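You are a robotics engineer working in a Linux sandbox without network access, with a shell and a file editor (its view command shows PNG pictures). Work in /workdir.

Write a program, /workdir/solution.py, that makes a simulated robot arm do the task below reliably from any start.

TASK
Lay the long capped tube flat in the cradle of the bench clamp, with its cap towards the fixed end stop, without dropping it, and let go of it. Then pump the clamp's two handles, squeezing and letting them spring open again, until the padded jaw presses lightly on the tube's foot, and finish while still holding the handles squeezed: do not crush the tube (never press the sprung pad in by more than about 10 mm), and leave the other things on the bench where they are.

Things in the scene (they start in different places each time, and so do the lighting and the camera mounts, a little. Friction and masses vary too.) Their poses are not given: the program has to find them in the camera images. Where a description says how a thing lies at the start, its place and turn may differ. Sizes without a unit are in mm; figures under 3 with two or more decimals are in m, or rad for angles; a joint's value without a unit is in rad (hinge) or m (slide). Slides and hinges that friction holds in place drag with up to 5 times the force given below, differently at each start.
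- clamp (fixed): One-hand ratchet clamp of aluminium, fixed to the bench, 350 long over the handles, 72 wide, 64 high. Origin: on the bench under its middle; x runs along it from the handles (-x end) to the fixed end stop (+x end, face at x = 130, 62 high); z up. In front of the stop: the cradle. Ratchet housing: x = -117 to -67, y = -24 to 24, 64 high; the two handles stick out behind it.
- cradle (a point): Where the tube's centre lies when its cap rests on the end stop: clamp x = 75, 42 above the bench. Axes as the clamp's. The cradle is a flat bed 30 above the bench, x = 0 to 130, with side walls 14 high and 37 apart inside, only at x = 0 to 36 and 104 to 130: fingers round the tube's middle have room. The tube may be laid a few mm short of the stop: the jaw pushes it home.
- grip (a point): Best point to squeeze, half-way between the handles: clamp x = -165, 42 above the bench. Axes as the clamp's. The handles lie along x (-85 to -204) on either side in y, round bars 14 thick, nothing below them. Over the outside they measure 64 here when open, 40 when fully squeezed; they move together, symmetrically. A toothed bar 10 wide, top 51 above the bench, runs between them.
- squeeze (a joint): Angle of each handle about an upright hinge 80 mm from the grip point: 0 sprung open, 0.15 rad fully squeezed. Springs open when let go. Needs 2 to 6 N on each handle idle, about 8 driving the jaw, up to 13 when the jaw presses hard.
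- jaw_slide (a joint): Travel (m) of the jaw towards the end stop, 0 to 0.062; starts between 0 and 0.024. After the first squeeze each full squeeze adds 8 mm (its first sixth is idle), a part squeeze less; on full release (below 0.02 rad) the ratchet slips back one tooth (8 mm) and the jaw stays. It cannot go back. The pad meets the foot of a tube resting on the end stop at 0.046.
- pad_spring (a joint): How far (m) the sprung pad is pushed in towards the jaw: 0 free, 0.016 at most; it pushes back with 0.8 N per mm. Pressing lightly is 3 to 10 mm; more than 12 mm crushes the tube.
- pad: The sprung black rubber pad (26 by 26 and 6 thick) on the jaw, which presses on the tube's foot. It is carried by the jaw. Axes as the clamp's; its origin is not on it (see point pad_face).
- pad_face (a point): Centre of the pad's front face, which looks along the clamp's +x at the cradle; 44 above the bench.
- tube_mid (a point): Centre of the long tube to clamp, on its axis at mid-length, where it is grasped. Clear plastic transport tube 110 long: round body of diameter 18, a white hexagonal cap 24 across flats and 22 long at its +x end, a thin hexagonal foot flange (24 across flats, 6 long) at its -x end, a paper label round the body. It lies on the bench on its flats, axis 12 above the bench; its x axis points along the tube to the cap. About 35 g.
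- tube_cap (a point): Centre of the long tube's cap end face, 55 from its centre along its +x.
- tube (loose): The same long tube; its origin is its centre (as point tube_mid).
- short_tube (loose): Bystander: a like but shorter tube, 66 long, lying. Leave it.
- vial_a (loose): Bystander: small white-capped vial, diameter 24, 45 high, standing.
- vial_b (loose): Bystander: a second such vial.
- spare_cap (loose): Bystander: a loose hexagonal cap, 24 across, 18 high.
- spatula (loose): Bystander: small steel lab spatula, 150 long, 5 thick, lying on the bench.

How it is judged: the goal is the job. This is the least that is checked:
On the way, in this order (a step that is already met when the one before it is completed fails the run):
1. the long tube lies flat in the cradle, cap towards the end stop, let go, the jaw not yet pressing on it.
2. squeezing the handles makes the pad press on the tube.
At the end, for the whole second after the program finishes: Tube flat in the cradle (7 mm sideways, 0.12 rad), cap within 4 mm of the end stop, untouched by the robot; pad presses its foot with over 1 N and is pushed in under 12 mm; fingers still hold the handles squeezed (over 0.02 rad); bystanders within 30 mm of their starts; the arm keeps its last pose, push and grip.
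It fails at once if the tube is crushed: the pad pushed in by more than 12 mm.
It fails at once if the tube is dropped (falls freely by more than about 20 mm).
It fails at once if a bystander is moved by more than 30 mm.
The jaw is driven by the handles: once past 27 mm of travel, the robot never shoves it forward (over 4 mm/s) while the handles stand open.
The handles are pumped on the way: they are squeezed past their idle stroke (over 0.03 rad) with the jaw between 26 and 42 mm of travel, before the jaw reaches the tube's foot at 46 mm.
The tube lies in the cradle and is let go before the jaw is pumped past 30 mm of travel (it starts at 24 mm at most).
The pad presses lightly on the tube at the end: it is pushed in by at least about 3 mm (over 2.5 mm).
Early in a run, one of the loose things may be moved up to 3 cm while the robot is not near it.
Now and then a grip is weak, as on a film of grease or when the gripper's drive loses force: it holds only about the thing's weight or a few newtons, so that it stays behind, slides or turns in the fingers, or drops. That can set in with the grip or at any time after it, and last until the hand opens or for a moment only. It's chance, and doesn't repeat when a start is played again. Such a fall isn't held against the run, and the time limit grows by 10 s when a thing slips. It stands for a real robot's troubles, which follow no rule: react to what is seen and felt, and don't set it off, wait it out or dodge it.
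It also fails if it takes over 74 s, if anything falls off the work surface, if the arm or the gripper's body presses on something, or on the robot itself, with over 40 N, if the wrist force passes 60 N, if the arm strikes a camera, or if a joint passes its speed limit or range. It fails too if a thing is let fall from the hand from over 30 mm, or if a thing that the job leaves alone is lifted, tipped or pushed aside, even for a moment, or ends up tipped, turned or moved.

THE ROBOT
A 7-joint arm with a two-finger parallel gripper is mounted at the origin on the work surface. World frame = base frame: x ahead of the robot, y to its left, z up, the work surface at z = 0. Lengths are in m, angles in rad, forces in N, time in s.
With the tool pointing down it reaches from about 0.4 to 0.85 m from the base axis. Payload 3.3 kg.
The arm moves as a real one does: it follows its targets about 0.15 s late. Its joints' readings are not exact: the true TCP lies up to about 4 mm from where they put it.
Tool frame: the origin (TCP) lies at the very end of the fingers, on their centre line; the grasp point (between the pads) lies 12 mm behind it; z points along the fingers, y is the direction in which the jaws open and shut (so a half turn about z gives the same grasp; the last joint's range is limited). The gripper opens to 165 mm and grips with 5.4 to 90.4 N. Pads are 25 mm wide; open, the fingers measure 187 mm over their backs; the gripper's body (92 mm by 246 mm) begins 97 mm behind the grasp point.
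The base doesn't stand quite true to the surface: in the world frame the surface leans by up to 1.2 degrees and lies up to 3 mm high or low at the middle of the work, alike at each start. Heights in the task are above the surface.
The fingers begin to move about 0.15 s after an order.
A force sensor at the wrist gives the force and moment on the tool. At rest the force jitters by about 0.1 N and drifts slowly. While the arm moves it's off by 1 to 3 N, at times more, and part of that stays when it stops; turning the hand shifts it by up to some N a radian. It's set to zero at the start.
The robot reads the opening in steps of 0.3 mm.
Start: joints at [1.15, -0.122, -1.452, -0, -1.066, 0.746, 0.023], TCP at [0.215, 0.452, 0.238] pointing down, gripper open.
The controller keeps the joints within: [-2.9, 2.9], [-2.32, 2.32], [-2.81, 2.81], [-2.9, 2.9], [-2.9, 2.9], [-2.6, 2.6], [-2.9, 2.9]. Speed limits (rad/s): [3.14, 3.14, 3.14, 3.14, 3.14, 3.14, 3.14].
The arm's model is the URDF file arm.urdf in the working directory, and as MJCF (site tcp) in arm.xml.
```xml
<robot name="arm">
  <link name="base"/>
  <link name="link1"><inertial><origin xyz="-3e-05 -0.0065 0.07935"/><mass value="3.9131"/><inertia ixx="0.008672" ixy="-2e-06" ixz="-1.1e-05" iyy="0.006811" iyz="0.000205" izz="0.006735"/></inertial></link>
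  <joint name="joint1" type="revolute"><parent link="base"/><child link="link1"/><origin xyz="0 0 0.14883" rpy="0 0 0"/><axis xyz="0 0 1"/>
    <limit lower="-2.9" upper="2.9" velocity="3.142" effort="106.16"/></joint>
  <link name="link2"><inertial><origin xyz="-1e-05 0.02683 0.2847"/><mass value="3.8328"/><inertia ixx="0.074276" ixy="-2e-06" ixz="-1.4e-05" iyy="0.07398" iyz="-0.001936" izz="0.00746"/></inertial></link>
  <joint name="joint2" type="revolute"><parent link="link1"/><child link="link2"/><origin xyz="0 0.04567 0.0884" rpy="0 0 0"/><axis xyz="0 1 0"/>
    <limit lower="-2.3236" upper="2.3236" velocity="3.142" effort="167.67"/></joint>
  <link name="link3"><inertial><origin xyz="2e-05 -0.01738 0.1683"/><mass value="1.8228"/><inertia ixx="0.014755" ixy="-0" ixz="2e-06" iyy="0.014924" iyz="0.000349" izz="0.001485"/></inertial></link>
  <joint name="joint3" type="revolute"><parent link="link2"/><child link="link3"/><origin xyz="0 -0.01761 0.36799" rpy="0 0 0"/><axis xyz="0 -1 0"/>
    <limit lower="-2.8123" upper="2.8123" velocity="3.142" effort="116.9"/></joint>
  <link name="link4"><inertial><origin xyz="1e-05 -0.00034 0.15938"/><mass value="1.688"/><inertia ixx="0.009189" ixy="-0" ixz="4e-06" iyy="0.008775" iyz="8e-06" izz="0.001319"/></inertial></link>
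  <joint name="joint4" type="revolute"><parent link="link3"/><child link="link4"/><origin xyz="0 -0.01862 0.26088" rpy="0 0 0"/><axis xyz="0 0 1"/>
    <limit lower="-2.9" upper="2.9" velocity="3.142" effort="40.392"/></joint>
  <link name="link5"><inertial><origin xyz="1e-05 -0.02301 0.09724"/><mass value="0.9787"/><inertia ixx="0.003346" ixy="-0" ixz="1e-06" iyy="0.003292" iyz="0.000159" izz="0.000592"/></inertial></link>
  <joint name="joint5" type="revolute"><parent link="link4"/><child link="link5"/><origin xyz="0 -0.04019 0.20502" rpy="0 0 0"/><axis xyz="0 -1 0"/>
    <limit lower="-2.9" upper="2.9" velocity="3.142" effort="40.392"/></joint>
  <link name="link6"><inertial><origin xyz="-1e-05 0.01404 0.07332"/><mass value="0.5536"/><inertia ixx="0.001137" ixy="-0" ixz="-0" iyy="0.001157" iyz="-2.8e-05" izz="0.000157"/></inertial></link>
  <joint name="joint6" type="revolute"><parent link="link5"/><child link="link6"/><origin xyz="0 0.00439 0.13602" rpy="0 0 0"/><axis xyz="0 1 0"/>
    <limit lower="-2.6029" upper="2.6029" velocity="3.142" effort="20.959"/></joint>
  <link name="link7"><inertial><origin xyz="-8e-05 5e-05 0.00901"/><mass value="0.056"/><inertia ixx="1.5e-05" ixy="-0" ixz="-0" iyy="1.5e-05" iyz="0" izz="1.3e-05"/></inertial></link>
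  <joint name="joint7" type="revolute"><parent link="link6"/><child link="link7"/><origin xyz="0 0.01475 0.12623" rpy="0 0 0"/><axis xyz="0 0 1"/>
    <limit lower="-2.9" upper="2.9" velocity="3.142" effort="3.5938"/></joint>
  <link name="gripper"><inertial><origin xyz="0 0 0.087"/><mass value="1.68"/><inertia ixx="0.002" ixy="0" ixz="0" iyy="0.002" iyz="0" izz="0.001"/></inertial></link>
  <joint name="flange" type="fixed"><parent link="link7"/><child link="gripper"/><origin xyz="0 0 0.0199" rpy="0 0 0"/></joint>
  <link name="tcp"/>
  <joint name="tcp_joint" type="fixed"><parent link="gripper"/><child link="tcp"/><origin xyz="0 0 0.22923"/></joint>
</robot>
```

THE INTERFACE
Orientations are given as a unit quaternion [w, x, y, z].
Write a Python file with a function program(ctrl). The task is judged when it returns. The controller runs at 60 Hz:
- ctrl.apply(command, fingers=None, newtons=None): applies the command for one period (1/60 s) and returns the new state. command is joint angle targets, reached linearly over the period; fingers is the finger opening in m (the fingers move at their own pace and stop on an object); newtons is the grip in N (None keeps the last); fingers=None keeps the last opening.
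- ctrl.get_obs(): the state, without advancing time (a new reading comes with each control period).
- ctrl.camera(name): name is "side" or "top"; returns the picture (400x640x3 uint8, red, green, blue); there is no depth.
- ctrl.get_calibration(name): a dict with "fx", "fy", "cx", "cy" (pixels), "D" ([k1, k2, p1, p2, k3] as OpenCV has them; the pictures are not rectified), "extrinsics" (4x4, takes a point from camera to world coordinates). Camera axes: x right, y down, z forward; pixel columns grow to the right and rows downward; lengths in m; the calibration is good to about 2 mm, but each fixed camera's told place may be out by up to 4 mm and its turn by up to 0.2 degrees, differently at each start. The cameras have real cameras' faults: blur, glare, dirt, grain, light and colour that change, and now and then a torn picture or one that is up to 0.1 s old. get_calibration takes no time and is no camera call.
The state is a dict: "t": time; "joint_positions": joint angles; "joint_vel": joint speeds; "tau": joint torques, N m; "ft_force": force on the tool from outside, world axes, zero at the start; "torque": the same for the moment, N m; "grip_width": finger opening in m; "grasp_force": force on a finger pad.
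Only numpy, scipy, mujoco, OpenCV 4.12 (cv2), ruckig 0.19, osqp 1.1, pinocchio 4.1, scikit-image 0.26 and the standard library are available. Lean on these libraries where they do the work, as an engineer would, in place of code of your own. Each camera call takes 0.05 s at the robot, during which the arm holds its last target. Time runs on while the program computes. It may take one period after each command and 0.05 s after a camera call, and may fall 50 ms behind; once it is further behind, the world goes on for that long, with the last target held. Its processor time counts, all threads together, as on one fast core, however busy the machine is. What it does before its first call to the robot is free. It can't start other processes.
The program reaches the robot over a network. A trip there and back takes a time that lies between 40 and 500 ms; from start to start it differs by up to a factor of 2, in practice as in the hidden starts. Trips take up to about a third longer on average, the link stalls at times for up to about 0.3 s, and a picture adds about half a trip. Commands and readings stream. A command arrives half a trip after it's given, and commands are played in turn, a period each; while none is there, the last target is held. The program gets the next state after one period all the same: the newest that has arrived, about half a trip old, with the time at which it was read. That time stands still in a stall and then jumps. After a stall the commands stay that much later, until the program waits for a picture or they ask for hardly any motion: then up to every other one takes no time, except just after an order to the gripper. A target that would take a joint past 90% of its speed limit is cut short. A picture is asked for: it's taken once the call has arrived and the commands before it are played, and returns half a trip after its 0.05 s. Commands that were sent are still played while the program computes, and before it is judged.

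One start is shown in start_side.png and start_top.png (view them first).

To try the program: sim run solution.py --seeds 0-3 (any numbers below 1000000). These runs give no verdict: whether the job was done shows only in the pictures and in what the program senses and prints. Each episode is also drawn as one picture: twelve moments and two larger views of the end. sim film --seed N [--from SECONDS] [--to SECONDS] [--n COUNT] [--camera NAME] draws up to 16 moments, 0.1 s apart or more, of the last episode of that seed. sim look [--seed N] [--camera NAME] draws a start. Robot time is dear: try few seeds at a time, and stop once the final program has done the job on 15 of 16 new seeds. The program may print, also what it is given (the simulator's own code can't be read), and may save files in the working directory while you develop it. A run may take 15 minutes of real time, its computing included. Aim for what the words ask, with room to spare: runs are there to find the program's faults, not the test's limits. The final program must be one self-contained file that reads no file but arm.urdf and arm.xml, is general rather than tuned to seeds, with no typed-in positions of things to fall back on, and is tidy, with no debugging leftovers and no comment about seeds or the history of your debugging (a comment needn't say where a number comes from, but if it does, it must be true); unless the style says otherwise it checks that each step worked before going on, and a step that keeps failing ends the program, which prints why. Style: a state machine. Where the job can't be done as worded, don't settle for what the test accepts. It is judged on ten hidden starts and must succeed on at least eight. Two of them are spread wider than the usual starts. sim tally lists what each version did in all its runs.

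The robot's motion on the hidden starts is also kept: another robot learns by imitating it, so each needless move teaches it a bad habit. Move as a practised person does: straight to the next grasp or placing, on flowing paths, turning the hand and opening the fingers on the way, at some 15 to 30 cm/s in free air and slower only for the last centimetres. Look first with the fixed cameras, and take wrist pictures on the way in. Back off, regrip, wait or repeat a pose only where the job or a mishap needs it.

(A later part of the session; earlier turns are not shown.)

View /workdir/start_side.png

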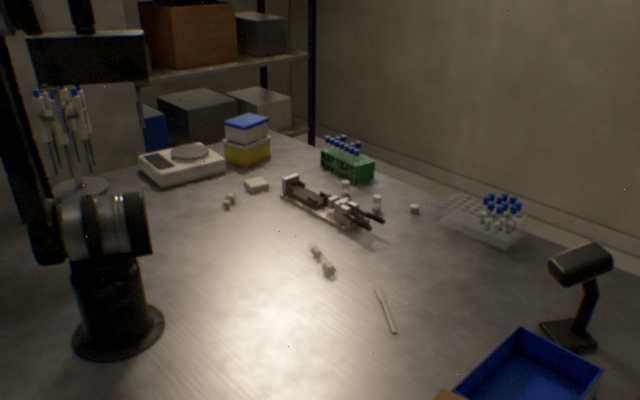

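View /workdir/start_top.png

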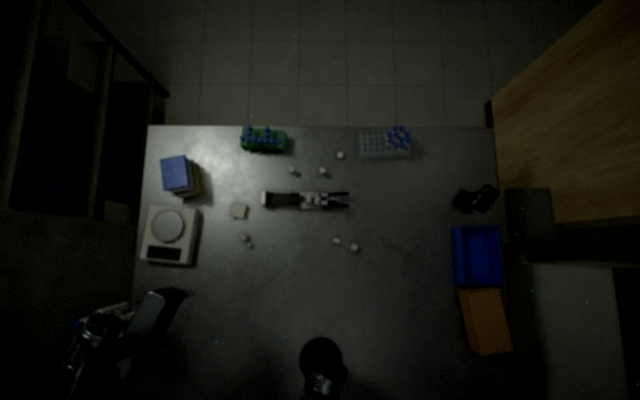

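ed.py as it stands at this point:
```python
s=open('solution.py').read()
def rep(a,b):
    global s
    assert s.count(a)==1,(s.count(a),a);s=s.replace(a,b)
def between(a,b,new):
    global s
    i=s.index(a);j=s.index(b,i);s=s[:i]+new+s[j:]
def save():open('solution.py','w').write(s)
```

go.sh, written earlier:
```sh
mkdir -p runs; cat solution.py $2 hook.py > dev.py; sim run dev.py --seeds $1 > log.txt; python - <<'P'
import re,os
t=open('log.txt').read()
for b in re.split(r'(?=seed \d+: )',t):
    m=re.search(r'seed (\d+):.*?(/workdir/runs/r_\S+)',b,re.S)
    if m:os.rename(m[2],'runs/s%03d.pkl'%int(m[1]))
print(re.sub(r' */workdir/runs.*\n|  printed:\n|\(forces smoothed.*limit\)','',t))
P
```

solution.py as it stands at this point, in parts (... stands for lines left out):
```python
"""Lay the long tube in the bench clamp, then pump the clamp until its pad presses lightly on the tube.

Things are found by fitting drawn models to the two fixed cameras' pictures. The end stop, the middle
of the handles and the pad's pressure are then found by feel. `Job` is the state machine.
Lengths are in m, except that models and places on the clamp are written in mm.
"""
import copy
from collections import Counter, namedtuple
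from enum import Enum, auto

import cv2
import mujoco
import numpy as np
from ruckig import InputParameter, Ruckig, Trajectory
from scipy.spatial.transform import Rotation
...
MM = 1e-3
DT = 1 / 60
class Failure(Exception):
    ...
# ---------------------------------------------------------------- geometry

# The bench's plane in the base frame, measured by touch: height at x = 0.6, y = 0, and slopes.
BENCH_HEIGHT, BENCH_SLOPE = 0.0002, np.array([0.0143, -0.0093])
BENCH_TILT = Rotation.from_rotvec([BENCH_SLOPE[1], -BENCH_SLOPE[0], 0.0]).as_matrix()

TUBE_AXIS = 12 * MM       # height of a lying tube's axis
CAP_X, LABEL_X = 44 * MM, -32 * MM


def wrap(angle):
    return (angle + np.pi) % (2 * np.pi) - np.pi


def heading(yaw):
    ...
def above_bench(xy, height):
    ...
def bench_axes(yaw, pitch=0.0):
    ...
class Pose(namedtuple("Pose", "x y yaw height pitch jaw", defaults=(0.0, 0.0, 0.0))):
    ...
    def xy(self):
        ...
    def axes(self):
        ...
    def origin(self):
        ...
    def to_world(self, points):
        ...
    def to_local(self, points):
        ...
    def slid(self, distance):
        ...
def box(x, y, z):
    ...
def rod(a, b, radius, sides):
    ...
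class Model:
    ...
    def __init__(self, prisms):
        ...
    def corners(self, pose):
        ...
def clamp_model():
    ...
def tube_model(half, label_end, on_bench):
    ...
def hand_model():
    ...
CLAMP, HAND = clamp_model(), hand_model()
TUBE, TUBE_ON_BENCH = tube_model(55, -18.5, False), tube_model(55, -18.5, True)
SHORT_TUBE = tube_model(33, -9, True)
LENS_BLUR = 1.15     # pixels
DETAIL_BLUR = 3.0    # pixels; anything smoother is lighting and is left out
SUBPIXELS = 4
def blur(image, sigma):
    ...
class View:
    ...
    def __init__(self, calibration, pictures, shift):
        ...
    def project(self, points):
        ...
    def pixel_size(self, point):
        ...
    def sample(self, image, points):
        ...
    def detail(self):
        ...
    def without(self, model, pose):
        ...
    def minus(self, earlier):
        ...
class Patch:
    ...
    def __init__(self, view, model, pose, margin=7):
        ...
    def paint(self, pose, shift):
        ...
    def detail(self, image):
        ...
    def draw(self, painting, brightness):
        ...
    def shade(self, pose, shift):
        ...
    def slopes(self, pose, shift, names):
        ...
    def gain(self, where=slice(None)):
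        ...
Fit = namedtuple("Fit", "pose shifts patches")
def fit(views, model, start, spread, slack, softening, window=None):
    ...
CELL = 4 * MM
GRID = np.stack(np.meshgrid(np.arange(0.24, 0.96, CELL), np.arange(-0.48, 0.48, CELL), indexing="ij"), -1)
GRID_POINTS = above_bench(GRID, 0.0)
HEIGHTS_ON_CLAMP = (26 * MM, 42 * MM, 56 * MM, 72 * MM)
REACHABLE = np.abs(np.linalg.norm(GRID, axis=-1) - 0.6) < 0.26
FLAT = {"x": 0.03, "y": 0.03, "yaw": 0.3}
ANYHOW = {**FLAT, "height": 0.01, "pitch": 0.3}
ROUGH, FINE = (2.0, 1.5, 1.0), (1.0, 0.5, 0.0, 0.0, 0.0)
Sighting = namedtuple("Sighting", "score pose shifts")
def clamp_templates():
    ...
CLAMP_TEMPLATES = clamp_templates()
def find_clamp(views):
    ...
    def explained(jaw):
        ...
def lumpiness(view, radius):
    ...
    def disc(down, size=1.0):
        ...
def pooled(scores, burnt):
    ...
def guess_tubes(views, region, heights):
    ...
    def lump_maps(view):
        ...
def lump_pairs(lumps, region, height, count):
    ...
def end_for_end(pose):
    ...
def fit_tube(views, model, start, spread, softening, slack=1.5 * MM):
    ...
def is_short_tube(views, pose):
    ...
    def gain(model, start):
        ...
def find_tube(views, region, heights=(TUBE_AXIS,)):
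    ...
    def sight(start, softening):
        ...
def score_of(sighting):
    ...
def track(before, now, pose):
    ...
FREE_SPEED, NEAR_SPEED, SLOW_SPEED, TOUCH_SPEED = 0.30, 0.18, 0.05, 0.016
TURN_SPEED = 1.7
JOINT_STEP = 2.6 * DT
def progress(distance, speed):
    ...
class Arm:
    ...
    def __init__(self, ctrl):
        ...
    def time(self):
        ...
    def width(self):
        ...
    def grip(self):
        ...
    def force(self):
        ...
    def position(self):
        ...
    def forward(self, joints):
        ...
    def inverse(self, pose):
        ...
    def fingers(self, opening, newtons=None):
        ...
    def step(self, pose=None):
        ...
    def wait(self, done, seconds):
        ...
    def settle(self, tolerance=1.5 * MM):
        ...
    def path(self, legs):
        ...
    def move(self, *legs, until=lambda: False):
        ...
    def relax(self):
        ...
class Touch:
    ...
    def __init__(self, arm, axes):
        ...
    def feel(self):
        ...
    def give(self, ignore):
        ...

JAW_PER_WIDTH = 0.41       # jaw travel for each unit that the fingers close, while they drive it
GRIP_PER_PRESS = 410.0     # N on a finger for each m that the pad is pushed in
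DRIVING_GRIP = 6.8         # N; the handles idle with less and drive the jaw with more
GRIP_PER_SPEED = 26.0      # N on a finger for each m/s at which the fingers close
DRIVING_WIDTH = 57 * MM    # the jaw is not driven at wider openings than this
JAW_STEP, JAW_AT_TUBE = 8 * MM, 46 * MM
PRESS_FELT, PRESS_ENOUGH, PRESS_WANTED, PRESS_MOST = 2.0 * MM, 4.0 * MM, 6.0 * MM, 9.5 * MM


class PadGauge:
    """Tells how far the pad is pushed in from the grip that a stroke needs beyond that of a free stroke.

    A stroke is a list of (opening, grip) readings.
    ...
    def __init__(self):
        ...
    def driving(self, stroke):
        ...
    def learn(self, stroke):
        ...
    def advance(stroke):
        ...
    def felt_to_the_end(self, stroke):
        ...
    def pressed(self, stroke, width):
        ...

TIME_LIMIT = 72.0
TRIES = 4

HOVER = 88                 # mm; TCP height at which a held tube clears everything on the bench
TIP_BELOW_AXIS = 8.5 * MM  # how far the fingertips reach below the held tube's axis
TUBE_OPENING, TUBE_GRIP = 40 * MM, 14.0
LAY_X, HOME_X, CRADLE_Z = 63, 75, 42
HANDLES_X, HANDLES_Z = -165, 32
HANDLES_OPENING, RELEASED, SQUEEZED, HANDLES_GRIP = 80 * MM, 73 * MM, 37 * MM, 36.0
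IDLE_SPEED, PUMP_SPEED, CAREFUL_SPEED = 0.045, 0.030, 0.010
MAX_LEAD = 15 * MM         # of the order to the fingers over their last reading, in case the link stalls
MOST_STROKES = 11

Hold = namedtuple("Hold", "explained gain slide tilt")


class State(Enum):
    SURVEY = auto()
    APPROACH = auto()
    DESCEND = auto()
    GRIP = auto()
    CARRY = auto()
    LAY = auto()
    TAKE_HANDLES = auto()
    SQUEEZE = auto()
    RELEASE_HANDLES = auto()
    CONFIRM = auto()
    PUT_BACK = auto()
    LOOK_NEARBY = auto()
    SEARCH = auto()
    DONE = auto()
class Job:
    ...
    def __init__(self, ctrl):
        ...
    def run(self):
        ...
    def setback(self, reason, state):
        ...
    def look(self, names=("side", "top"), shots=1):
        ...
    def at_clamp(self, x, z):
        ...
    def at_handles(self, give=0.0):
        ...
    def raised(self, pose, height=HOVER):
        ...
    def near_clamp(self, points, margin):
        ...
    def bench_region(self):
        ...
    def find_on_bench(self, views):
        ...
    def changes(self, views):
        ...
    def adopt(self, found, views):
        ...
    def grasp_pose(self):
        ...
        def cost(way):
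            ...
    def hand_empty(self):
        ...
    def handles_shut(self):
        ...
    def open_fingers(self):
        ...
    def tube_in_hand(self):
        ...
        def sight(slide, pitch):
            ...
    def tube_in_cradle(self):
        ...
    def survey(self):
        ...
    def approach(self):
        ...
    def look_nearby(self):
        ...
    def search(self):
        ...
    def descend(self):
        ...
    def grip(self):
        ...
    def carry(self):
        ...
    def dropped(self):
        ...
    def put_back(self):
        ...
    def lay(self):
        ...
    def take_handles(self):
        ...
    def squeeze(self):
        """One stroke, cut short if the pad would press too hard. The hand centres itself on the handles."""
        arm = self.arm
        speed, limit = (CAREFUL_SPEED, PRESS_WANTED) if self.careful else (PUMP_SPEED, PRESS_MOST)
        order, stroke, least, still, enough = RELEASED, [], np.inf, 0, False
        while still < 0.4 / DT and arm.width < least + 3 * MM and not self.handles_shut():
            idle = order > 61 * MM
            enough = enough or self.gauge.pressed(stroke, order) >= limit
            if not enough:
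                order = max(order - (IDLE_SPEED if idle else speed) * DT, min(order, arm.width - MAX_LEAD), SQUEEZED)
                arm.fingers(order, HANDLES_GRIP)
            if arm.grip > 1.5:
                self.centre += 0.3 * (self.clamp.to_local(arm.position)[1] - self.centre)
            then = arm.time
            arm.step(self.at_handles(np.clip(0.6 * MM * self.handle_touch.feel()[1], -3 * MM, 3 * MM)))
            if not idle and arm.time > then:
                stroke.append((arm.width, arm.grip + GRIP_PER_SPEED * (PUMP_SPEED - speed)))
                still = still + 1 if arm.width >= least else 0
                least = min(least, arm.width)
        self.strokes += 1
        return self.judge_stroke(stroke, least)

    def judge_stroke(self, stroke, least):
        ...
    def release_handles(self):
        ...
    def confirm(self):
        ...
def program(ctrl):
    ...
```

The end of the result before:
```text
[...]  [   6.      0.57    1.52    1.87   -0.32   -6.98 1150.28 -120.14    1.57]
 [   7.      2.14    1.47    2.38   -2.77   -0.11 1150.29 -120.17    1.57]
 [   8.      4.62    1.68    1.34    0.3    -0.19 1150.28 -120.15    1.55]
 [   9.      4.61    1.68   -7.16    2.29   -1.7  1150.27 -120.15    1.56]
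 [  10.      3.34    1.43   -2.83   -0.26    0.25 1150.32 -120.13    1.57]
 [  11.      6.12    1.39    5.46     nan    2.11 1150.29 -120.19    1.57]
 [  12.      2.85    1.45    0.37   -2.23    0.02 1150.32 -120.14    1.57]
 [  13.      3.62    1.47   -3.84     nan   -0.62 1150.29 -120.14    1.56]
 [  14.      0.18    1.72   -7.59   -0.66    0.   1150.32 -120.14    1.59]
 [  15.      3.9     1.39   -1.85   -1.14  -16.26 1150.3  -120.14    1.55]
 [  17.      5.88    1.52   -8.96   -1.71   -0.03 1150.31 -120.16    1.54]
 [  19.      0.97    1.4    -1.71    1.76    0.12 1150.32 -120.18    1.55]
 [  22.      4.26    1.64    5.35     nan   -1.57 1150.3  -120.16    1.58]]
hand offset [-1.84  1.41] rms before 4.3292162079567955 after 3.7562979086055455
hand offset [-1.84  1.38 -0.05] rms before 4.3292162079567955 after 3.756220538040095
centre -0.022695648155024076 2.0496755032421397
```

```bash
cd /workdir; python - <<'E'
from ed import *
rep("        speed, limit = (CAREFUL_SPEED, PRESS_WANTED) if self.careful else (PUMP_SPEED, PRESS_MOST)\n","        pace = CAREFUL if self.careful else BRISK\n")
rep(">= limit",">= pace.limit")
rep("                order = max(order - (IDLE_SPEED if idle else speed) * DT, min(order, arm.width - MAX_LEAD), SQUEEZED)\n",
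"""                speed, lead = (IDLE_SPEED, BRISK.lead) if idle else (pace.speed, pace.lead)
                order = max(order - speed * DT, min(order, arm.width - lead), SQUEEZED)
""")
rep("(PUMP_SPEED - speed)","(BRISK.speed - pace.speed)")
rep("still = still + 1 if arm.width >= least else 0","still = still + 1 if arm.width >= least else 0")
between("IDLE_SPEED, PUMP","MOST_STROKES =","IDLE_SPEED = 0.045         # of the fingers, until they meet the handles\n")
rep('Hold = namedtuple','''# A stroke's speed, how far the order may run ahead of the fingers' last reading, and the push that ends it.
Pace = namedtuple("Pace", "speed lead limit")
BRISK, CAREFUL = Pace(0.030, 16 * MM, 9.5 * MM), Pace(0.009, 3.5 * MM, 6.0 * MM)

Hold = namedtuple''')
rep("PRESS_FELT, PRESS_ENOUGH, PRESS_WANTED, PRESS_MOST = 2.0 * MM, 4.0 * MM, 6.0 * MM, 9.5 * MM","PRESS_FELT, PRESS_ENOUGH = 2.0 * MM, 4.0 * MM")
rep("still < 0.4 / DT","still < 0.6 / DT")
rep("LAY_X, HOME_X, CRADLE_Z = 63,","LAY_X, HOME_X, CRADLE_Z = 62,")
save()
E
sed -n '/^# -* the arm/,$p' solution.py; awk 'length>120{print FILENAME": "FNR}' solution.py
```

```text
# ---------------------------------------------------------------- the arm

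FREE_SPEED, NEAR_SPEED, SLOW_SPEED, TOUCH_SPEED = 0.30, 0.18, 0.05, 0.016
TURN_SPEED = 1.7
JOINT_STEP = 2.6 * DT


def progress(distance, speed):
    """Share of a jerk-limited straight move that is done after each period."""
    if distance < 1e-5:
        return np.ones(1)
    move, trajectory = InputParameter(1), Trajectory(1)
    move.target_position = [distance]
    move.max_velocity, move.max_acceleration, move.max_jerk = [speed], [0.8], [4.0]
    Ruckig(1).calculate(move, trajectory)
    times = np.minimum(np.arange(DT, trajectory.duration + DT, DT), trajectory.duration)
    return np.array([trajectory.at_time(t)[0][0] for t in times]) / distance


class Arm:
    """Moves the hand, which points straight at the bench. A hand pose is [x, y, z, yaw] of the TCP."""

    def __init__(self, ctrl):
        self.model = mujoco.MjModel.from_xml_path("arm.xml")
        self.data = mujoco.MjData(self.model)
        self.ctrl = ctrl
        self.state = ctrl.get_obs()
        self.joints = np.array(self.state["joint_positions"], float)
        position, axes = self.forward(self.joints)
        yaw = self.joints[0] - self.joints[6] + np.pi    # not wrapped: it keeps track of the last joint
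        self.target = np.r_[position, yaw + wrap(np.arctan2(axes[1, 0], axes[0, 0]) - yaw)]
        self.orders = {}

    @property
    def time(self):
        return self.state["t"]

    @property
    def width(self):
        return self.state["grip_width"]

    @property
    def grip(self):
        return self.state["grasp_force"]

    @property
    def force(self):
        return np.array(self.state["ft_force"])

    @property
    def position(self):
        return self.forward(self.state["joint_positions"])[0]

    def forward(self, joints):
        self.data.qpos[:] = joints
        mujoco.mj_kinematics(self.model, self.data)
        return self.data.site_xpos[0].copy(), self.data.site_xmat[0].reshape(3, 3).copy()

    def inverse(self, pose):
        wanted = bench_axes(pose[3]) * (1, -1, -1)
        joints, jacobian = self.joints.copy(), np.zeros((6, 7))
        for _ in range(2):
            position, axes = self.forward(joints)
            mujoco.mj_comPos(self.model, self.data)
            mujoco.mj_jacSite(self.model, self.data, jacobian[:3], jacobian[3:], 0)
            error = np.r_[pose[:3] - position, Rotation.from_matrix(wanted @ axes.T).as_rotvec()]
            joints += jacobian.T @ np.linalg.solve(jacobian @ jacobian.T + 1e-4 * np.eye(6), error)
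        return joints.clip(self.model.jnt_range[:, 0] + 0.03, self.model.jnt_range[:, 1] - 0.03)

    def fingers(self, opening, newtons=None):
        """Give the gripper an order with the next command."""
        self.orders = {"fingers": float(opening), "newtons": newtons}

    def step(self, pose=None):
        if pose is not None:
            self.target = np.array(pose, float)
            self.joints = self.joints + (self.inverse(self.target) - self.joints).clip(-JOINT_STEP, JOINT_STEP)
        self.state = self.ctrl.apply(self.joints, **self.orders)
        self.orders = {}

    def wait(self, done, seconds):
        """Hold still until `done()`, and say whether that came in time."""
        for _ in range(round(seconds / DT)):
            if done():
                return True
            self.step()
        return done()

    def settle(self, tolerance=1.5 * MM):
        return self.wait(lambda: np.linalg.norm(self.position - self.target[:3]) < tolerance, 0.8)

    def path(self, legs):
        """Poses along straight legs, given as (goal, speed), each starting before the last has ended."""
        at, ramps, end, previous = self.target, [], 0, 0
        for goal, speed in legs:
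            change = goal - at
            ramp = progress(max(np.linalg.norm(change[:3]), abs(change[3]) * speed / TURN_SPEED), speed)
            begin = end - min(round(0.4 / DT), previous * 3 // 5, len(ramp) * 3 // 5)
            ramps.append((begin, ramp, change))
            at, end, previous = goal, begin + len(ramp), len(ramp)
        return self.target + sum(np.outer(np.pad(ramp, (begin, end - begin - len(ramp)), constant_values=(0, 1)), change)
                                 for begin, ramp, change in ramps)

    def move(self, *legs, until=lambda: False):
        """Follow the legs. Returns False if `until()` cut the move short."""
        for pose in self.path(legs):
            self.step(pose)
            if until():
                return False
        return True

    def relax(self):
        """Take the target back to where the hand is, so that it stops pushing."""
        self.move((np.r_[self.position, self.target[3]], FREE_SPEED))


class Touch:
    """The smoothed force on the hand, in given axes, counted from the moment this is made."""

    def __init__(self, arm, axes):
        self.arm, self.axes = arm, axes
        self.zero, self.force = arm.force, np.zeros(3)

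    def feel(self):
        self.force += 0.4 * ((self.arm.force - self.zero) @ self.axes - self.force)
        return self.force

    def give(self, ignore):
        """One period's sideways yield to the force along y, beyond `ignore` N."""
        excess = self.force[1] - np.clip(self.force[1], -ignore, ignore)
        return np.r_[self.axes[:, 1], 0.0] * np.clip(0.9 * MM * excess, -0.012, 0.012) * DT


# ---------------------------------------------------------------- feeling the pad through the handles

JAW_PER_WIDTH = 0.41       # jaw travel for each unit that the fingers close, while they drive it
GRIP_PER_PRESS = 410.0     # N on a finger for each m that the pad is pushed in
DRIVING_GRIP = 6.8         # N; the handles idle with less and drive the jaw with more
GRIP_PER_SPEED = 26.0      # N on a finger for each m/s at which the fingers close
DRIVING_WIDTH = 57 * MM    # the jaw is not driven at wider openings than this
JAW_STEP, JAW_AT_TUBE = 8 * MM, 46 * MM
PRESS_FELT, PRESS_ENOUGH = 2.0 * MM, 4.0 * MM


class PadGauge:
    """Tells how far the pad is pushed in from the grip that a stroke needs beyond that of a free stroke.

    A stroke is a list of (opening, grip) readings.
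    """

    def __init__(self):
        self.shut = 39 * MM    # opening at which the handles are pressed against their stop
        self.free = []         # strokes in which the jaw ran free
        self.curve = None      # their grip against the opening

    def driving(self, stroke):
        """The readings taken while the fingers were closing and the jaw was moving."""
        widths, grips = np.reshape(stroke, (-1, 2)).T
        keep = widths < np.minimum.accumulate(np.r_[np.inf, widths])[:-1]
        keep &= (widths < DRIVING_WIDTH) & (widths > self.shut + 2.5 * MM) & (grips > DRIVING_GRIP)
        if self.curve is not None:
            keep &= grips > self.curve(widths) - 1.5
        return widths[keep], grips[keep]

    def learn(self, stroke):
        """Add a stroke in which the pad met nothing. There is a curve once such strokes cover it."""
        self.free.append(stroke)
        for _ in range(2):    # the second pass leaves out readings from before the ratchet had caught
            widths, grips = np.hstack([self.driving(stroke) for stroke in self.free])
            if len(self.free) >= 2 and len(widths) >= 12 and np.ptp(widths) > 9 * MM:
                self.curve = np.polynomial.Polynomial.fit(widths, grips, 2)

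    @staticmethod
    def advance(stroke):
        """How far a stroke has driven the jaw."""
        widths, grips = np.array(stroke).T
        deepest = widths.argmin() + 1
        idle = widths[:deepest][grips[:deepest] < DRIVING_GRIP]
        return min(JAW_PER_WIDTH * (idle.min(initial=DRIVING_WIDTH + 3 * MM) - widths.min()), JAW_STEP)

    def felt_to_the_end(self, stroke):
        """False if the link or the grip failed over the end of a stroke, where the pad may have met the tube."""
        return np.sum(self.driving(stroke)[0] < self.shut + 8 * MM) >= 5

    def pressed(self, stroke, width):
        """The push that the pad has, or will have, at an opening; 0 until it is clearly felt."""
        if self.curve is None:
            return 0.0
        widths, grips = self.driving(stroke)
        if len(widths) < 4:
            return 0.0
        # Fit a ramp that begins where the pad meets the tube, on a small offset.
        onsets = np.arange(self.shut, 90 * MM, 0.25 * MM)
        ramps = GRIP_PER_PRESS * JAW_PER_WIDTH * np.maximum(0, onsets[:, None] - widths)
        errors = grips - self.curve(widths) - ramps
        offsets = errors.sum(1, keepdims=True) / (len(widths) + 6)
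        onset = onsets[np.argmin(((errors - offsets) ** 2).sum(1) + 6 * offsets[:, 0] ** 2)]
        if JAW_PER_WIDTH * (onset - widths[-1]) < PRESS_FELT:
            return 0.0
        return JAW_PER_WIDTH * (onset - max(width, self.shut))


# ---------------------------------------------------------------- the job

TIME_LIMIT = 72.0
TRIES = 4

HOVER = 88                 # mm; TCP height at which a held tube clears everything on the bench
TIP_BELOW_AXIS = 8.5 * MM  # how far the fingertips reach below the held tube's axis
TUBE_OPENING, TUBE_GRIP = 40 * MM, 14.0
LAY_X, HOME_X, CRADLE_Z = 62, 75, 42
HANDLES_X, HANDLES_Z = -165, 32
HANDLES_OPENING, RELEASED, SQUEEZED, HANDLES_GRIP = 80 * MM, 73 * MM, 37 * MM, 36.0
IDLE_SPEED = 0.045         # of the fingers, until they meet the handles
MOST_STROKES = 11

# A stroke's speed, how far the order may run ahead of the fingers' last reading, and the push that ends it.
Pace = namedtuple("Pace", "speed lead limit")
BRISK, CAREFUL = Pace(0.030, 16 * MM, 9.5 * MM), Pace(0.009, 3.5 * MM, 6.0 * MM)

Hold = namedtuple("Hold", "explained gain slide tilt")


class State(Enum):
    SURVEY = auto()
    APPROACH = auto()
    DESCEND = auto()
    GRIP = auto()
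    CARRY = auto()
    LAY = auto()
    TAKE_HANDLES = auto()
    SQUEEZE = auto()
    RELEASE_HANDLES = auto()
    CONFIRM = auto()
    PUT_BACK = auto()
    LOOK_NEARBY = auto()
    SEARCH = auto()
    DONE = auto()


class Job:
    """The state machine: each state is a method that does its step, checks it and returns the next state."""

    def __init__(self, ctrl):
        self.ctrl, self.arm = ctrl, Arm(ctrl)
        self.shifts = {"side": np.zeros(2), "top": np.zeros(2)}
        self.setbacks = Counter()
        self.clamp = self.tube = None
        self.first_views = None    # the scene with an empty cradle
        self.tube_view = None      # the side view in which the tube was last found
        self.spot = None           # the tube's pose when it was first taken: a free place on the bench
        self.lay_yaw = None        # the hand's yaw at the clamp
        self.slide = self.tilt = 0.0    # of the tube in the fingers
        self.gauge, self.handle_touch = PadGauge(), None
        self.centre = 0.0          # the handles' middle as the arm feels it: y on the clamp
        self.strokes, self.pressed = 0, 0.0
        self.jaw = 0.0             # the jaw's travel, as first seen and then reckoned from the strokes
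        self.careful = False       # whether the pad may already touch the tube

    def run(self):
        state = State.SURVEY
        while state is not State.DONE:
            if self.arm.time > TIME_LIMIT + 10 * bool(self.setbacks["the tube slipped from the fingers"]):
                raise Failure(f"out of time before {state.name}")
            state = getattr(self, state.name.lower())()

    def setback(self, reason, state):
        """Note that a step failed and go on to `state`, unless it keeps failing."""
        self.setbacks[reason] += 1
        if self.setbacks[reason] >= TRIES:
            raise Failure(f"{reason}, {TRIES} times")
        print(f"{self.arm.time:.1f} s: {reason}")
        return state

    # ---- helpers

    def look(self, names=("side", "top"), shots=1):
        pictures = [[self.ctrl.camera(name) for name in names] for _ in range(shots)]
        return [View(self.ctrl.get_calibration(name), [row[k] for row in pictures], self.shifts[name])
                for k, name in enumerate(names)]

    def at_clamp(self, x, z):
        return np.r_[self.clamp.to_world(np.array([x, 0, z]) * MM), self.lay_yaw]

    def at_handles(self, give=0.0):
        return self.at_clamp(HANDLES_X, HANDLES_Z) + np.r_[self.clamp.axes[:, 1], 0.0] * (self.centre + give)

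    def raised(self, pose, height=HOVER):
        return np.r_[above_bench(pose[:2], height * MM), pose[3]]

    def near_clamp(self, points, margin):
        x, y, _ = np.moveaxis(self.clamp.to_local(points), -1, 0) / MM
        return (x > -204 - margin) & (x < 146 + margin) & (np.abs(y) < 36 + margin)

    def bench_region(self):
        """Where the tube may lie. Bystanders behind the clamp can mimic it, so it must show more clearly there."""
        y, base = self.clamp.to_local(GRID_POINTS)[..., 1], self.clamp.to_local(np.zeros(3))[1]
        return np.where(y * base > 0, 1.0, 0.6) * (REACHABLE & ~self.near_clamp(GRID_POINTS, 8))

    def find_on_bench(self, views):
        return find_tube([view.without(CLAMP, self.clamp) for view in views], self.bench_region())

    def changes(self, views):
        return [view.minus(first) for view, first in zip(views, self.first_views)]

    def adopt(self, found, views):
        self.tube, self.tube_view = found.pose, views[0].without(CLAMP, self.clamp)
        self.tube_view.shift = views[0].shift + found.shifts[0]

    def grasp_pose(self):
        """The hand's pose on the tube. Of the two ways round, takes the one that turns the wrist least."""
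        turn = wrap(self.clamp.yaw - self.tube.yaw)
        bearings = [np.arctan2(thing.y, thing.x) for thing in (self.tube, self.clamp)]

        def cost(way):
            yaw, turn = way
            last_joint = np.array(bearings) + np.pi - (yaw, yaw + turn)
            return abs(yaw - self.arm.target[3]) + abs(turn) + 100 * np.any(np.abs(last_joint) > 2.55)

        yaw, turn = min(((wrap(self.tube.yaw) + k * np.pi, t) for k in range(-2, 4)
                         for t in (turn, turn - np.copysign(2 * np.pi, turn))), key=cost)
        self.lay_yaw = yaw + turn
        return np.r_[above_bench(self.tube.xy, max(self.tube.height, TUBE_AXIS) - TIP_BELOW_AXIS), yaw]

    def hand_empty(self):
        return self.arm.width < 10 * MM

    def handles_shut(self):
        return self.arm.width < 43 * MM and self.arm.grip > 0.95 * HANDLES_GRIP

    def open_fingers(self):
        self.arm.fingers(TUBE_OPENING, TUBE_GRIP)
        self.arm.step()
        if not self.arm.wait(lambda: self.arm.width > 26 * MM, 1.5):
            raise Failure("the fingers do not open")

    def tube_in_hand(self):
        """How far the tube has slid and tilted in the fingers, as far as the side camera can tell."""
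        x, y, z, _ = self.arm.target
        hand = Pose(x, y, self.clamp.yaw, z - above_bench((x, y), 0.0)[2])
        held = hand._replace(height=hand.height + TIP_BELOW_AXIS)
        view = self.changes(self.look(("side",)))[0].without(HAND, hand)

        def sight(slide, pitch):
            pose, shifts, (patch,) = fit([view], TUBE, held._replace(pitch=pitch).slid(slide), {"pitch": 0.1}, 3 * MM, ROUGH)
            along = (view.project(pose.slid(MM).origin) - view.project(pose.origin)) / MM
            further = shifts[0] @ along / (along @ along)    # about half of this is the camera's error
            explained = np.abs(patch.target).sum() - np.abs(patch.residual).sum()
            return Hold(explained, patch.gain(), slide + further / 2, pose.pitch)

        hold = sight(0.0, 0.0)
        if hold.gain < 0.45 or abs(hold.tilt) > 0.12:
            other = max(sight(slide * MM, pitch) for slide in range(-28, 29, 14) for pitch in np.linspace(-1.5, 1.5, 11))
            if other.explained > 1.6 * hold.explained:
                hold = other
        return (hold.slide, hold.tilt) if hold.gain > 0.3 else (0.0, 0.0)

    def tube_in_cradle(self):
        """Whether the tube is seen flat in the cradle with its cap to the stop, in one of two looks."""
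        home = self.clamp._replace(height=CRADLE_Z * MM).slid((HOME_X - 3) * MM)
        for _ in range(2):
            views = self.changes(self.look())
            right, wrong = (fit_tube(views, TUBE, start, ANYHOW, FINE, 0.5 * MM) for start in (home, end_for_end(home)))
            x, y, z = self.clamp.to_local(right.pose.origin) / MM
            flat = abs(right.pose.pitch) < 0.13 and abs(wrap(right.pose.yaw - self.clamp.yaw)) < 0.13
            placed = 55 < x < 83 and abs(y) < 9 and abs(z - CRADLE_Z) < 9
            if flat and placed and right.score > max(0.2, wrong.score - 0.1):
                return True
        return False

    # ---- states

    def survey(self):
        views = self.look(shots=2)
        clamp = find_clamp(views)
        if clamp.score < 0.6:
            return self.setback("the clamp is not to be seen", State.SURVEY)
        for name, view, shift in zip(self.shifts, views, clamp.shifts):
            self.shifts[name] = view.shift = view.shift + shift
        self.clamp, self.jaw, self.first_views = clamp.pose, np.clip(clamp.pose.jaw, 0, 24 * MM), views
        tube = self.find_on_bench(views)
        if tube.score < 0.25:
            return self.setback("the tube is not to be seen", State.SURVEY)
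        self.adopt(tube, views)
        return State.APPROACH

    def approach(self):
        self.arm.fingers(TUBE_OPENING, TUBE_GRIP)
        self.arm.move((self.raised(self.grasp_pose()), FREE_SPEED))
        return State.LOOK_NEARBY

    def look_nearby(self):
        """From above the tube's last known place, check with the side camera where it lies now."""
        view = self.look(("side",))[0].without(CLAMP, self.clamp)
        view.shift = self.tube_view.shift
        pose = track(self.tube_view, view, self.tube)
        if pose is None:
            found = find_tube([view], 1.0 * (np.linalg.norm(GRID - self.tube.xy, axis=-1) < 50 * MM))
            if found.score < 0.45 or abs(wrap(found.pose.yaw - self.tube.yaw)) > np.pi / 2:
                return self.setback("the tube is not where it was", State.SEARCH)
            pose = found.pose
        if np.linalg.norm(pose.xy - self.tube.xy) > 3 * MM:
            print(f"{self.arm.time:.1f} s: the tube has moved")
            self.tube, self.tube_view = pose, view
        return State.DESCEND

    def search(self):
        """Swing the hand aside and look for the tube with both cameras, on the bench and on the clamp."""
        arm = self.arm
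        bearing = max(np.arctan2(y, x) for x, y in (self.tube.xy, self.at_clamp(HOME_X, 0)[:2])) + 0.45
        aside = self.raised(np.r_[0.45 * heading(bearing), 0.0, arm.target[3]], 160)
        aside[3] += bearing - np.arctan2(arm.target[1], arm.target[0])
        arm.move((self.raised(arm.target), NEAR_SPEED), (aside, FREE_SPEED))
        views = self.look(shots=2)
        on_clamp = find_tube(self.changes(views), 1.0 * self.near_clamp(GRID_POINTS, 25), HEIGHTS_ON_CLAMP)
        found = max(self.find_on_bench(views), on_clamp, key=score_of)
        if found.score < 0.25:
            return self.setback("the tube is not to be seen", State.SEARCH)
        self.adopt(found, views)
        arm.fingers(TUBE_OPENING, TUBE_GRIP)
        arm.move((self.raised(self.grasp_pose()), FREE_SPEED))
        return State.DESCEND

    def descend(self):
        """Bring the open fingers down round the tube's middle; slowly, if they may meet the clamp."""
        arm, goal = self.arm, self.grasp_pose()
        fingertips = self.tube.to_world(np.array([[0, 26, 0], [0, -26, 0]]) * MM)
        clear = not self.near_clamp(fingertips, 14).any()
        arm.settle(10 * MM)
        touch = Touch(arm, BENCH_TILT)
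        legs = [(self.raised(goal, 22), NEAR_SPEED), (goal, SLOW_SPEED)] if clear else [(goal, 1.5 * TOUCH_SPEED)]
        if not arm.move((self.raised(goal), NEAR_SPEED), *legs, until=lambda: touch.feel()[2] > 8):
            arm.relax()
            if arm.target[2] > goal[2] + TIP_BELOW_AXIS - MM:
                return self.setback("the fingers met something on the way down", State.SEARCH)
        arm.settle()
        if self.spot is None:
            self.spot = self.tube
        return State.GRIP

    def grip(self):
        arm = self.arm
        arm.fingers(0.0, TUBE_GRIP)
        arm.wait(lambda: self.hand_empty() or (arm.width < 30 * MM and arm.grip > 0.8 * TUBE_GRIP), 1.0)
        if not 15 * MM < arm.width < 22 * MM:
            self.open_fingers()
            return self.setback("the fingers missed the tube's body", State.SEARCH)
        if arm.grip < 0.5 * TUBE_GRIP:
            self.open_fingers()
            return self.setback("the grip is weak", State.GRIP)
        return State.CARRY

    def carry(self):
        arm = self.arm
        if not arm.move((self.raised(arm.target), NEAR_SPEED), (self.at_clamp(LAY_X, HOVER), FREE_SPEED),
                        until=self.hand_empty):
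            return self.dropped()
        arm.settle(4 * MM)
        self.slide, self.tilt = self.tube_in_hand()
        arm.step()
        if self.hand_empty():
            return self.dropped()
        if abs(self.tilt) > 0.3 or abs(self.slide) > 20 * MM:
            return self.setback("the tube has turned or slid in the fingers", State.PUT_BACK)
        return State.LAY

    def dropped(self):
        self.arm.fingers(TUBE_OPENING, TUBE_GRIP)
        near = self.tube.height == TUBE_AXIS and np.linalg.norm(self.arm.position[:2] - self.tube.xy) < 70 * MM
        return self.setback("the tube slipped from the fingers", State.APPROACH if near else State.SEARCH)

    def put_back(self):
        """Lay the tube on the bench again, trailing its low end so that it comes to lie flat."""
        arm = self.arm
        bearing = np.arctan2(self.spot.y, self.spot.x)
        yaw = bearing + np.pi + wrap(self.lay_yaw + self.spot.yaw - self.clamp.yaw - bearing - np.pi)
        down = np.r_[above_bench(self.spot.xy, TUBE_AXIS - TIP_BELOW_AXIS + 2 * MM), yaw]
        start = down + np.r_[heading(self.spot.yaw) * 40 * MM * np.sin(self.tilt), 0.0, 0.0]
        high = HOVER + 35 * abs(np.sin(self.tilt))
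        arm.move((self.raised(arm.target, high), NEAR_SPEED), (self.raised(start, high), FREE_SPEED))
        touch = Touch(arm, BENCH_TILT)
        arm.move((self.raised(start, 60), NEAR_SPEED), (down, SLOW_SPEED), until=lambda: touch.feel()[2] > 15)
        arm.settle()
        self.open_fingers()
        self.tube = self.spot
        return State.SEARCH

    def lay(self):
        """Lower the tube between the walls, slide its cap up to the end stop, and let go."""
        arm, x = self.arm, LAY_X - self.slide / MM
        z = CRADLE_Z - TIP_BELOW_AXIS / MM + 1.8
        touch, give, free = Touch(arm, self.clamp.axes), 0.0, 0.0
        aside = [(self.at_clamp(x, HOVER), NEAR_SPEED)] if abs(self.slide) > 8 * MM else []
        for pose in arm.path([*aside, (self.at_clamp(x, 50), NEAR_SPEED), (self.at_clamp(x, z), SLOW_SPEED),
                              (self.at_clamp(min(x + 26, 88), z), TOUCH_SPEED)]):
            give = give + touch.give(3.0)
            arm.step(pose + give)
            along, _, up = touch.feel()
            height = self.clamp.to_local(arm.position)[2] / MM - z
            if height > 8:
                free += 0.2 * (along - free)
            if up > 15 or (height < 3 and along < free - 2.5) or self.hand_empty():
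                break
        if height > 9 and not self.hand_empty():
            arm.relax()
            return self.setback("the tube does not go into the cradle", State.PUT_BACK)
        arm.fingers(TUBE_OPENING, TUBE_GRIP)
        arm.relax()
        self.open_fingers()
        return State.TAKE_HANDLES

    def take_handles(self):
        arm = self.arm
        poses = arm.path([(self.raised(arm.target, 78), NEAR_SPEED), (self.at_clamp(HANDLES_X, 78), FREE_SPEED),
                          (self.at_clamp(HANDLES_X, 50), NEAR_SPEED), (self.at_clamp(HANDLES_X, HANDLES_Z), SLOW_SPEED)])
        touch = None
        for pose in poses:
            if touch is None and self.clamp.to_local(pose[:3])[0] < 0:
                arm.fingers(HANDLES_OPENING, HANDLES_GRIP)
                touch = Touch(arm, self.clamp.axes)
            arm.step(pose)
            if touch and touch.feel()[2] > 12:
                arm.relax()
                return self.setback("the fingers met something at the handles", State.TAKE_HANDLES)
        if not self.tube_in_cradle():
            return self.setback("the tube does not lie rightly in the cradle", State.SEARCH)
        arm.settle()
        self.handle_touch = Touch(arm, self.clamp.axes)
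        return State.SQUEEZE

    def squeeze(self):
        """One stroke, cut short if the pad would press too hard. The hand centres itself on the handles."""
        arm = self.arm
        pace = CAREFUL if self.careful else BRISK
        order, stroke, least, still, enough = RELEASED, [], np.inf, 0, False
        while still < 0.6 / DT and arm.width < least + 3 * MM and not self.handles_shut():
            idle = order > 61 * MM
            enough = enough or self.gauge.pressed(stroke, order) >= pace.limit
            if not enough:
                speed, lead = (IDLE_SPEED, BRISK.lead) if idle else (pace.speed, pace.lead)
                order = max(order - speed * DT, min(order, arm.width - lead), SQUEEZED)
                arm.fingers(order, HANDLES_GRIP)
            if arm.grip > 1.5:
                self.centre += 0.3 * (self.clamp.to_local(arm.position)[1] - self.centre)
            then = arm.time
            arm.step(self.at_handles(np.clip(0.6 * MM * self.handle_touch.feel()[1], -3 * MM, 3 * MM)))
            if not idle and arm.time > then:
                stroke.append((arm.width, arm.grip + GRIP_PER_SPEED * (BRISK.speed - pace.speed)))
                still = still + 1 if arm.width >= least else 0
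                least = min(least, arm.width)
        self.strokes += 1
        return self.judge_stroke(stroke, least)

    def judge_stroke(self, stroke, least):
        """Decide by the pad's feel, with the reckoned travel of the jaw to settle doubts."""
        arm, gauge, whole = self.arm, self.gauge, self.handles_shut()
        if not stroke or (least < SQUEEZED + MM and arm.grip < 3):
            raise Failure("the fingers missed the handles")
        if whole and gauge.curve is None:
            gauge.shut = least
        self.jaw += gauge.advance(stroke)
        self.pressed, reckoned = gauge.pressed(stroke, least), self.jaw - JAW_AT_TUBE
        needed = PRESS_ENOUGH if reckoned > 2.5 * MM else PRESS_ENOUGH + 1.2 * MM
        if self.pressed >= needed and arm.width < least + 3 * MM and arm.grip > 3:
            return State.CONFIRM
        if self.strokes >= MOST_STROKES:
            raise Failure("the pad does not come to press on the tube")
        doubtful = self.pressed > 0 or not gauge.felt_to_the_end(stroke)
        self.careful = reckoned > 3 * MM or self.pressed >= PRESS_ENOUGH or (doubtful and reckoned > -6 * MM)
        if not whole:
            return self.setback("the handles did not close", State.RELEASE_HANDLES)
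        if not self.careful:
            gauge.learn(stroke)
        return State.RELEASE_HANDLES

    def release_handles(self):
        """Let the handles spring right open, so that the ratchet slips back a tooth."""
        arm = self.arm
        arm.fingers(RELEASED, HANDLES_GRIP)
        arm.step(self.at_handles())
        if not arm.wait(lambda: arm.width > RELEASED - 3 * MM, 1.5):
            raise Failure("the fingers do not open")
        return State.SQUEEZE

    def confirm(self):
        """Check that the tube has stayed down under the pad and that the handles are still held."""
        if not self.tube_in_cradle():
            raise Failure("the tube is not to be seen flat in the cradle under the pad")
        self.arm.step()
        if self.arm.width > DRIVING_WIDTH + 2 * MM:
            self.careful = True
            return self.setback("the handles slipped open", State.RELEASE_HANDLES)
        print(f"done: after {self.strokes} strokes the pad is pushed in by {self.pressed / MM:.1f} mm")
        return State.DONE


def program(ctrl):
    try:
        Job(ctrl).run()
    except Failure as reason:
        print(f"stopped: {reason}")
solution.py: 627
solution.py: 871
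solution.py: 879
solution.py: 1041
```

```bash
cd /workdir; python - <<'E'
from ed import *
rep('''        return self.target + sum(np.outer(np.pad(ramp, (begin, end - begin - len(ramp)), constant_values=(0, 1)), change)
                                 for begin, ramp, change in ramps)
''','''        poses = np.tile(self.target, (end, 1))
        for begin, ramp, change in ramps:
            poses += np.outer(np.pad(ramp, (begin, end - begin - len(ramp)), constant_values=(0, 1)), change)
        return poses
''')
rep('''            pose, shifts, (patch,) = fit([view], TUBE, held._replace(pitch=pitch).slid(slide), {"pitch": 0.1}, 3 * MM, ROUGH)
''','''            start = held._replace(pitch=pitch).slid(slide)
            pose, shifts, (patch,) = fit([view], TUBE, start, {"pitch": 0.1}, 3 * MM, ROUGH)
''')
rep('''            other = max(sight(slide * MM, pitch) for slide in range(-28, 29, 14) for pitch in np.linspace(-1.5, 1.5, 11))
''','''            other = max(sight(slide * MM, pitch)
                        for slide in range(-28, 29, 14) for pitch in np.linspace(-1.5, 1.5, 11))
''')
rep('''        arm = self.arm
        poses = arm.path([(self.raised(arm.target, 78), NEAR_SPEED), (self.at_clamp(HANDLES_X, 78), FREE_SPEED),
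                          (self.at_clamp(HANDLES_X, 50), NEAR_SPEED), (self.at_clamp(HANDLES_X, HANDLES_Z), SLOW_SPEED)])
''','''        """Go over the housing and down round the handles, and check the tube from there."""
        arm = self.arm
        poses = arm.path([(self.raised(arm.target, 78), NEAR_SPEED), (self.at_clamp(HANDLES_X, 78), FREE_SPEED),
                          (self.at_clamp(HANDLES_X, 50), NEAR_SPEED), (self.at_handles(), SLOW_SPEED)])
''')
rep('''        doubtful = self.pressed > 0 or not gauge.felt_to_the_end(stroke)
        self.careful = reckoned > 3 * MM or self.pressed >= PRESS_ENOUGH or (doubtful and reckoned > -6 * MM)
''','''        if gauge.curve is not None:
            doubtful = self.pressed > 0 or not gauge.felt_to_the_end(stroke)
            self.careful = reckoned > 3 * MM or self.pressed >= PRESS_ENOUGH or (doubtful and reckoned > -6 * MM)
        elif reckoned > 3 * MM:
            raise Failure("too few readings of the handles to feel the pad by")
''')
rep("    APPROACH = auto()\n","    APPROACH = auto()\n    LOOK_NEARBY = auto()\n");rep("    PUT_BACK = auto()\n    LOOK_NEARBY = auto()\n","    PUT_BACK = auto()\n")
rep('''        if self.arm.time > TIME_LIMIT + 10 * bool(self.setbacks["the tube slipped from the fingers"]):''','''        if self.arm.time > TIME_LIMIT + 10 * bool(self.setbacks[SLIPPED]):''')
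rep('self.setback("the tube slipped from the fingers", State.APP','self.setback(SLIPPED, State.APP')
rep("TRIES = 4\n",'TRIES = 4\nSLIPPED = "the tube slipped from the fingers"\n')
rep("    def survey(self):\n",'    def survey(self):\n        """Find the clamp, which also shows how the two calibrations disagree, and then the tube."""\n')
rep("    def carry(self):\n",'    def carry(self):\n        """Take the tube to above the cradle, and check there that it still sits rightly in the fingers."""\n')
rep("CAP_X, LABEL_X = 44 * MM, -32 * MM","CAP_X, LABEL_X = 44 * MM, -32 * MM    # middles of the cap and the label along the tube")
rep("Lengths are in m, except that models and places on the clamp are written in mm.","Lengths are in m, except that models, places on the clamp and the hand's heights are written in mm.")
save()
E
cat > injE.py <<'E'
_a=Job.adopt
def adopt(s,f,v):
    _a(s,f,v);print('adopt',np.round(s.clamp.to_local(s.tube.origin)*1e3),np.round(wrap(s.tube.yaw-s.clamp.yaw),2),round(s.tube.pitch,2),round(f.score,2))
    if not hasattr(s,'inj'):s.inj=1;s.tube=s.tube._replace(yaw=s.tube.yaw+np.pi)
Job.adopt=adopt
Job.tube_in_hand=lambda s:(0.,0.)
E
bash go.sh 20 injE.py
```

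```text
seed 20: ran (44.08 s, 2.15 s of it while the program computed)
  peaks : {'wrist_N': 11.53, 'joint_speed': 0.54}
    adopt [-14. 213.  12.] 2.1 -0.0 0.95
    4.2 s: the tube has moved
    12.8 s: the tube does not lie rightly in the cradle
    adopt [74.  1. 44.] 3.12 -0.0 1.37
    done: after 6 strokes the pad is pushed in by 5.9 mm
    survey@0.0 approa@0.0 look_n@4.2 descen@4.2 grip@6.0 carry@6.3 [[0. 0.]] lay@8.3 take_h@10.6 [False] search@12.8 descen@19.7 grip@22.2 carry@22.6 [[0. 0.]] lay@25.3 take_h@27.8 [True] squeez@30.5 (0.0|-32.7) releas@31.9 squeez@32.3 (0.0|-24.7) releas@33.6 squeez@34.1 (0.0|-16.7) releas@35.7 squeez@36.3 (0.0|-8.7) releas@37.9 squeez@38.5 (0.0|-0.7) releas@40.0 squeez@40.6 (5.9|7.3) confir@42.1 [True]
seed 20 drawn, picture: /workdir/pics/film_52_20.png
1 run
```

View /workdir/pics/film_52_20.png

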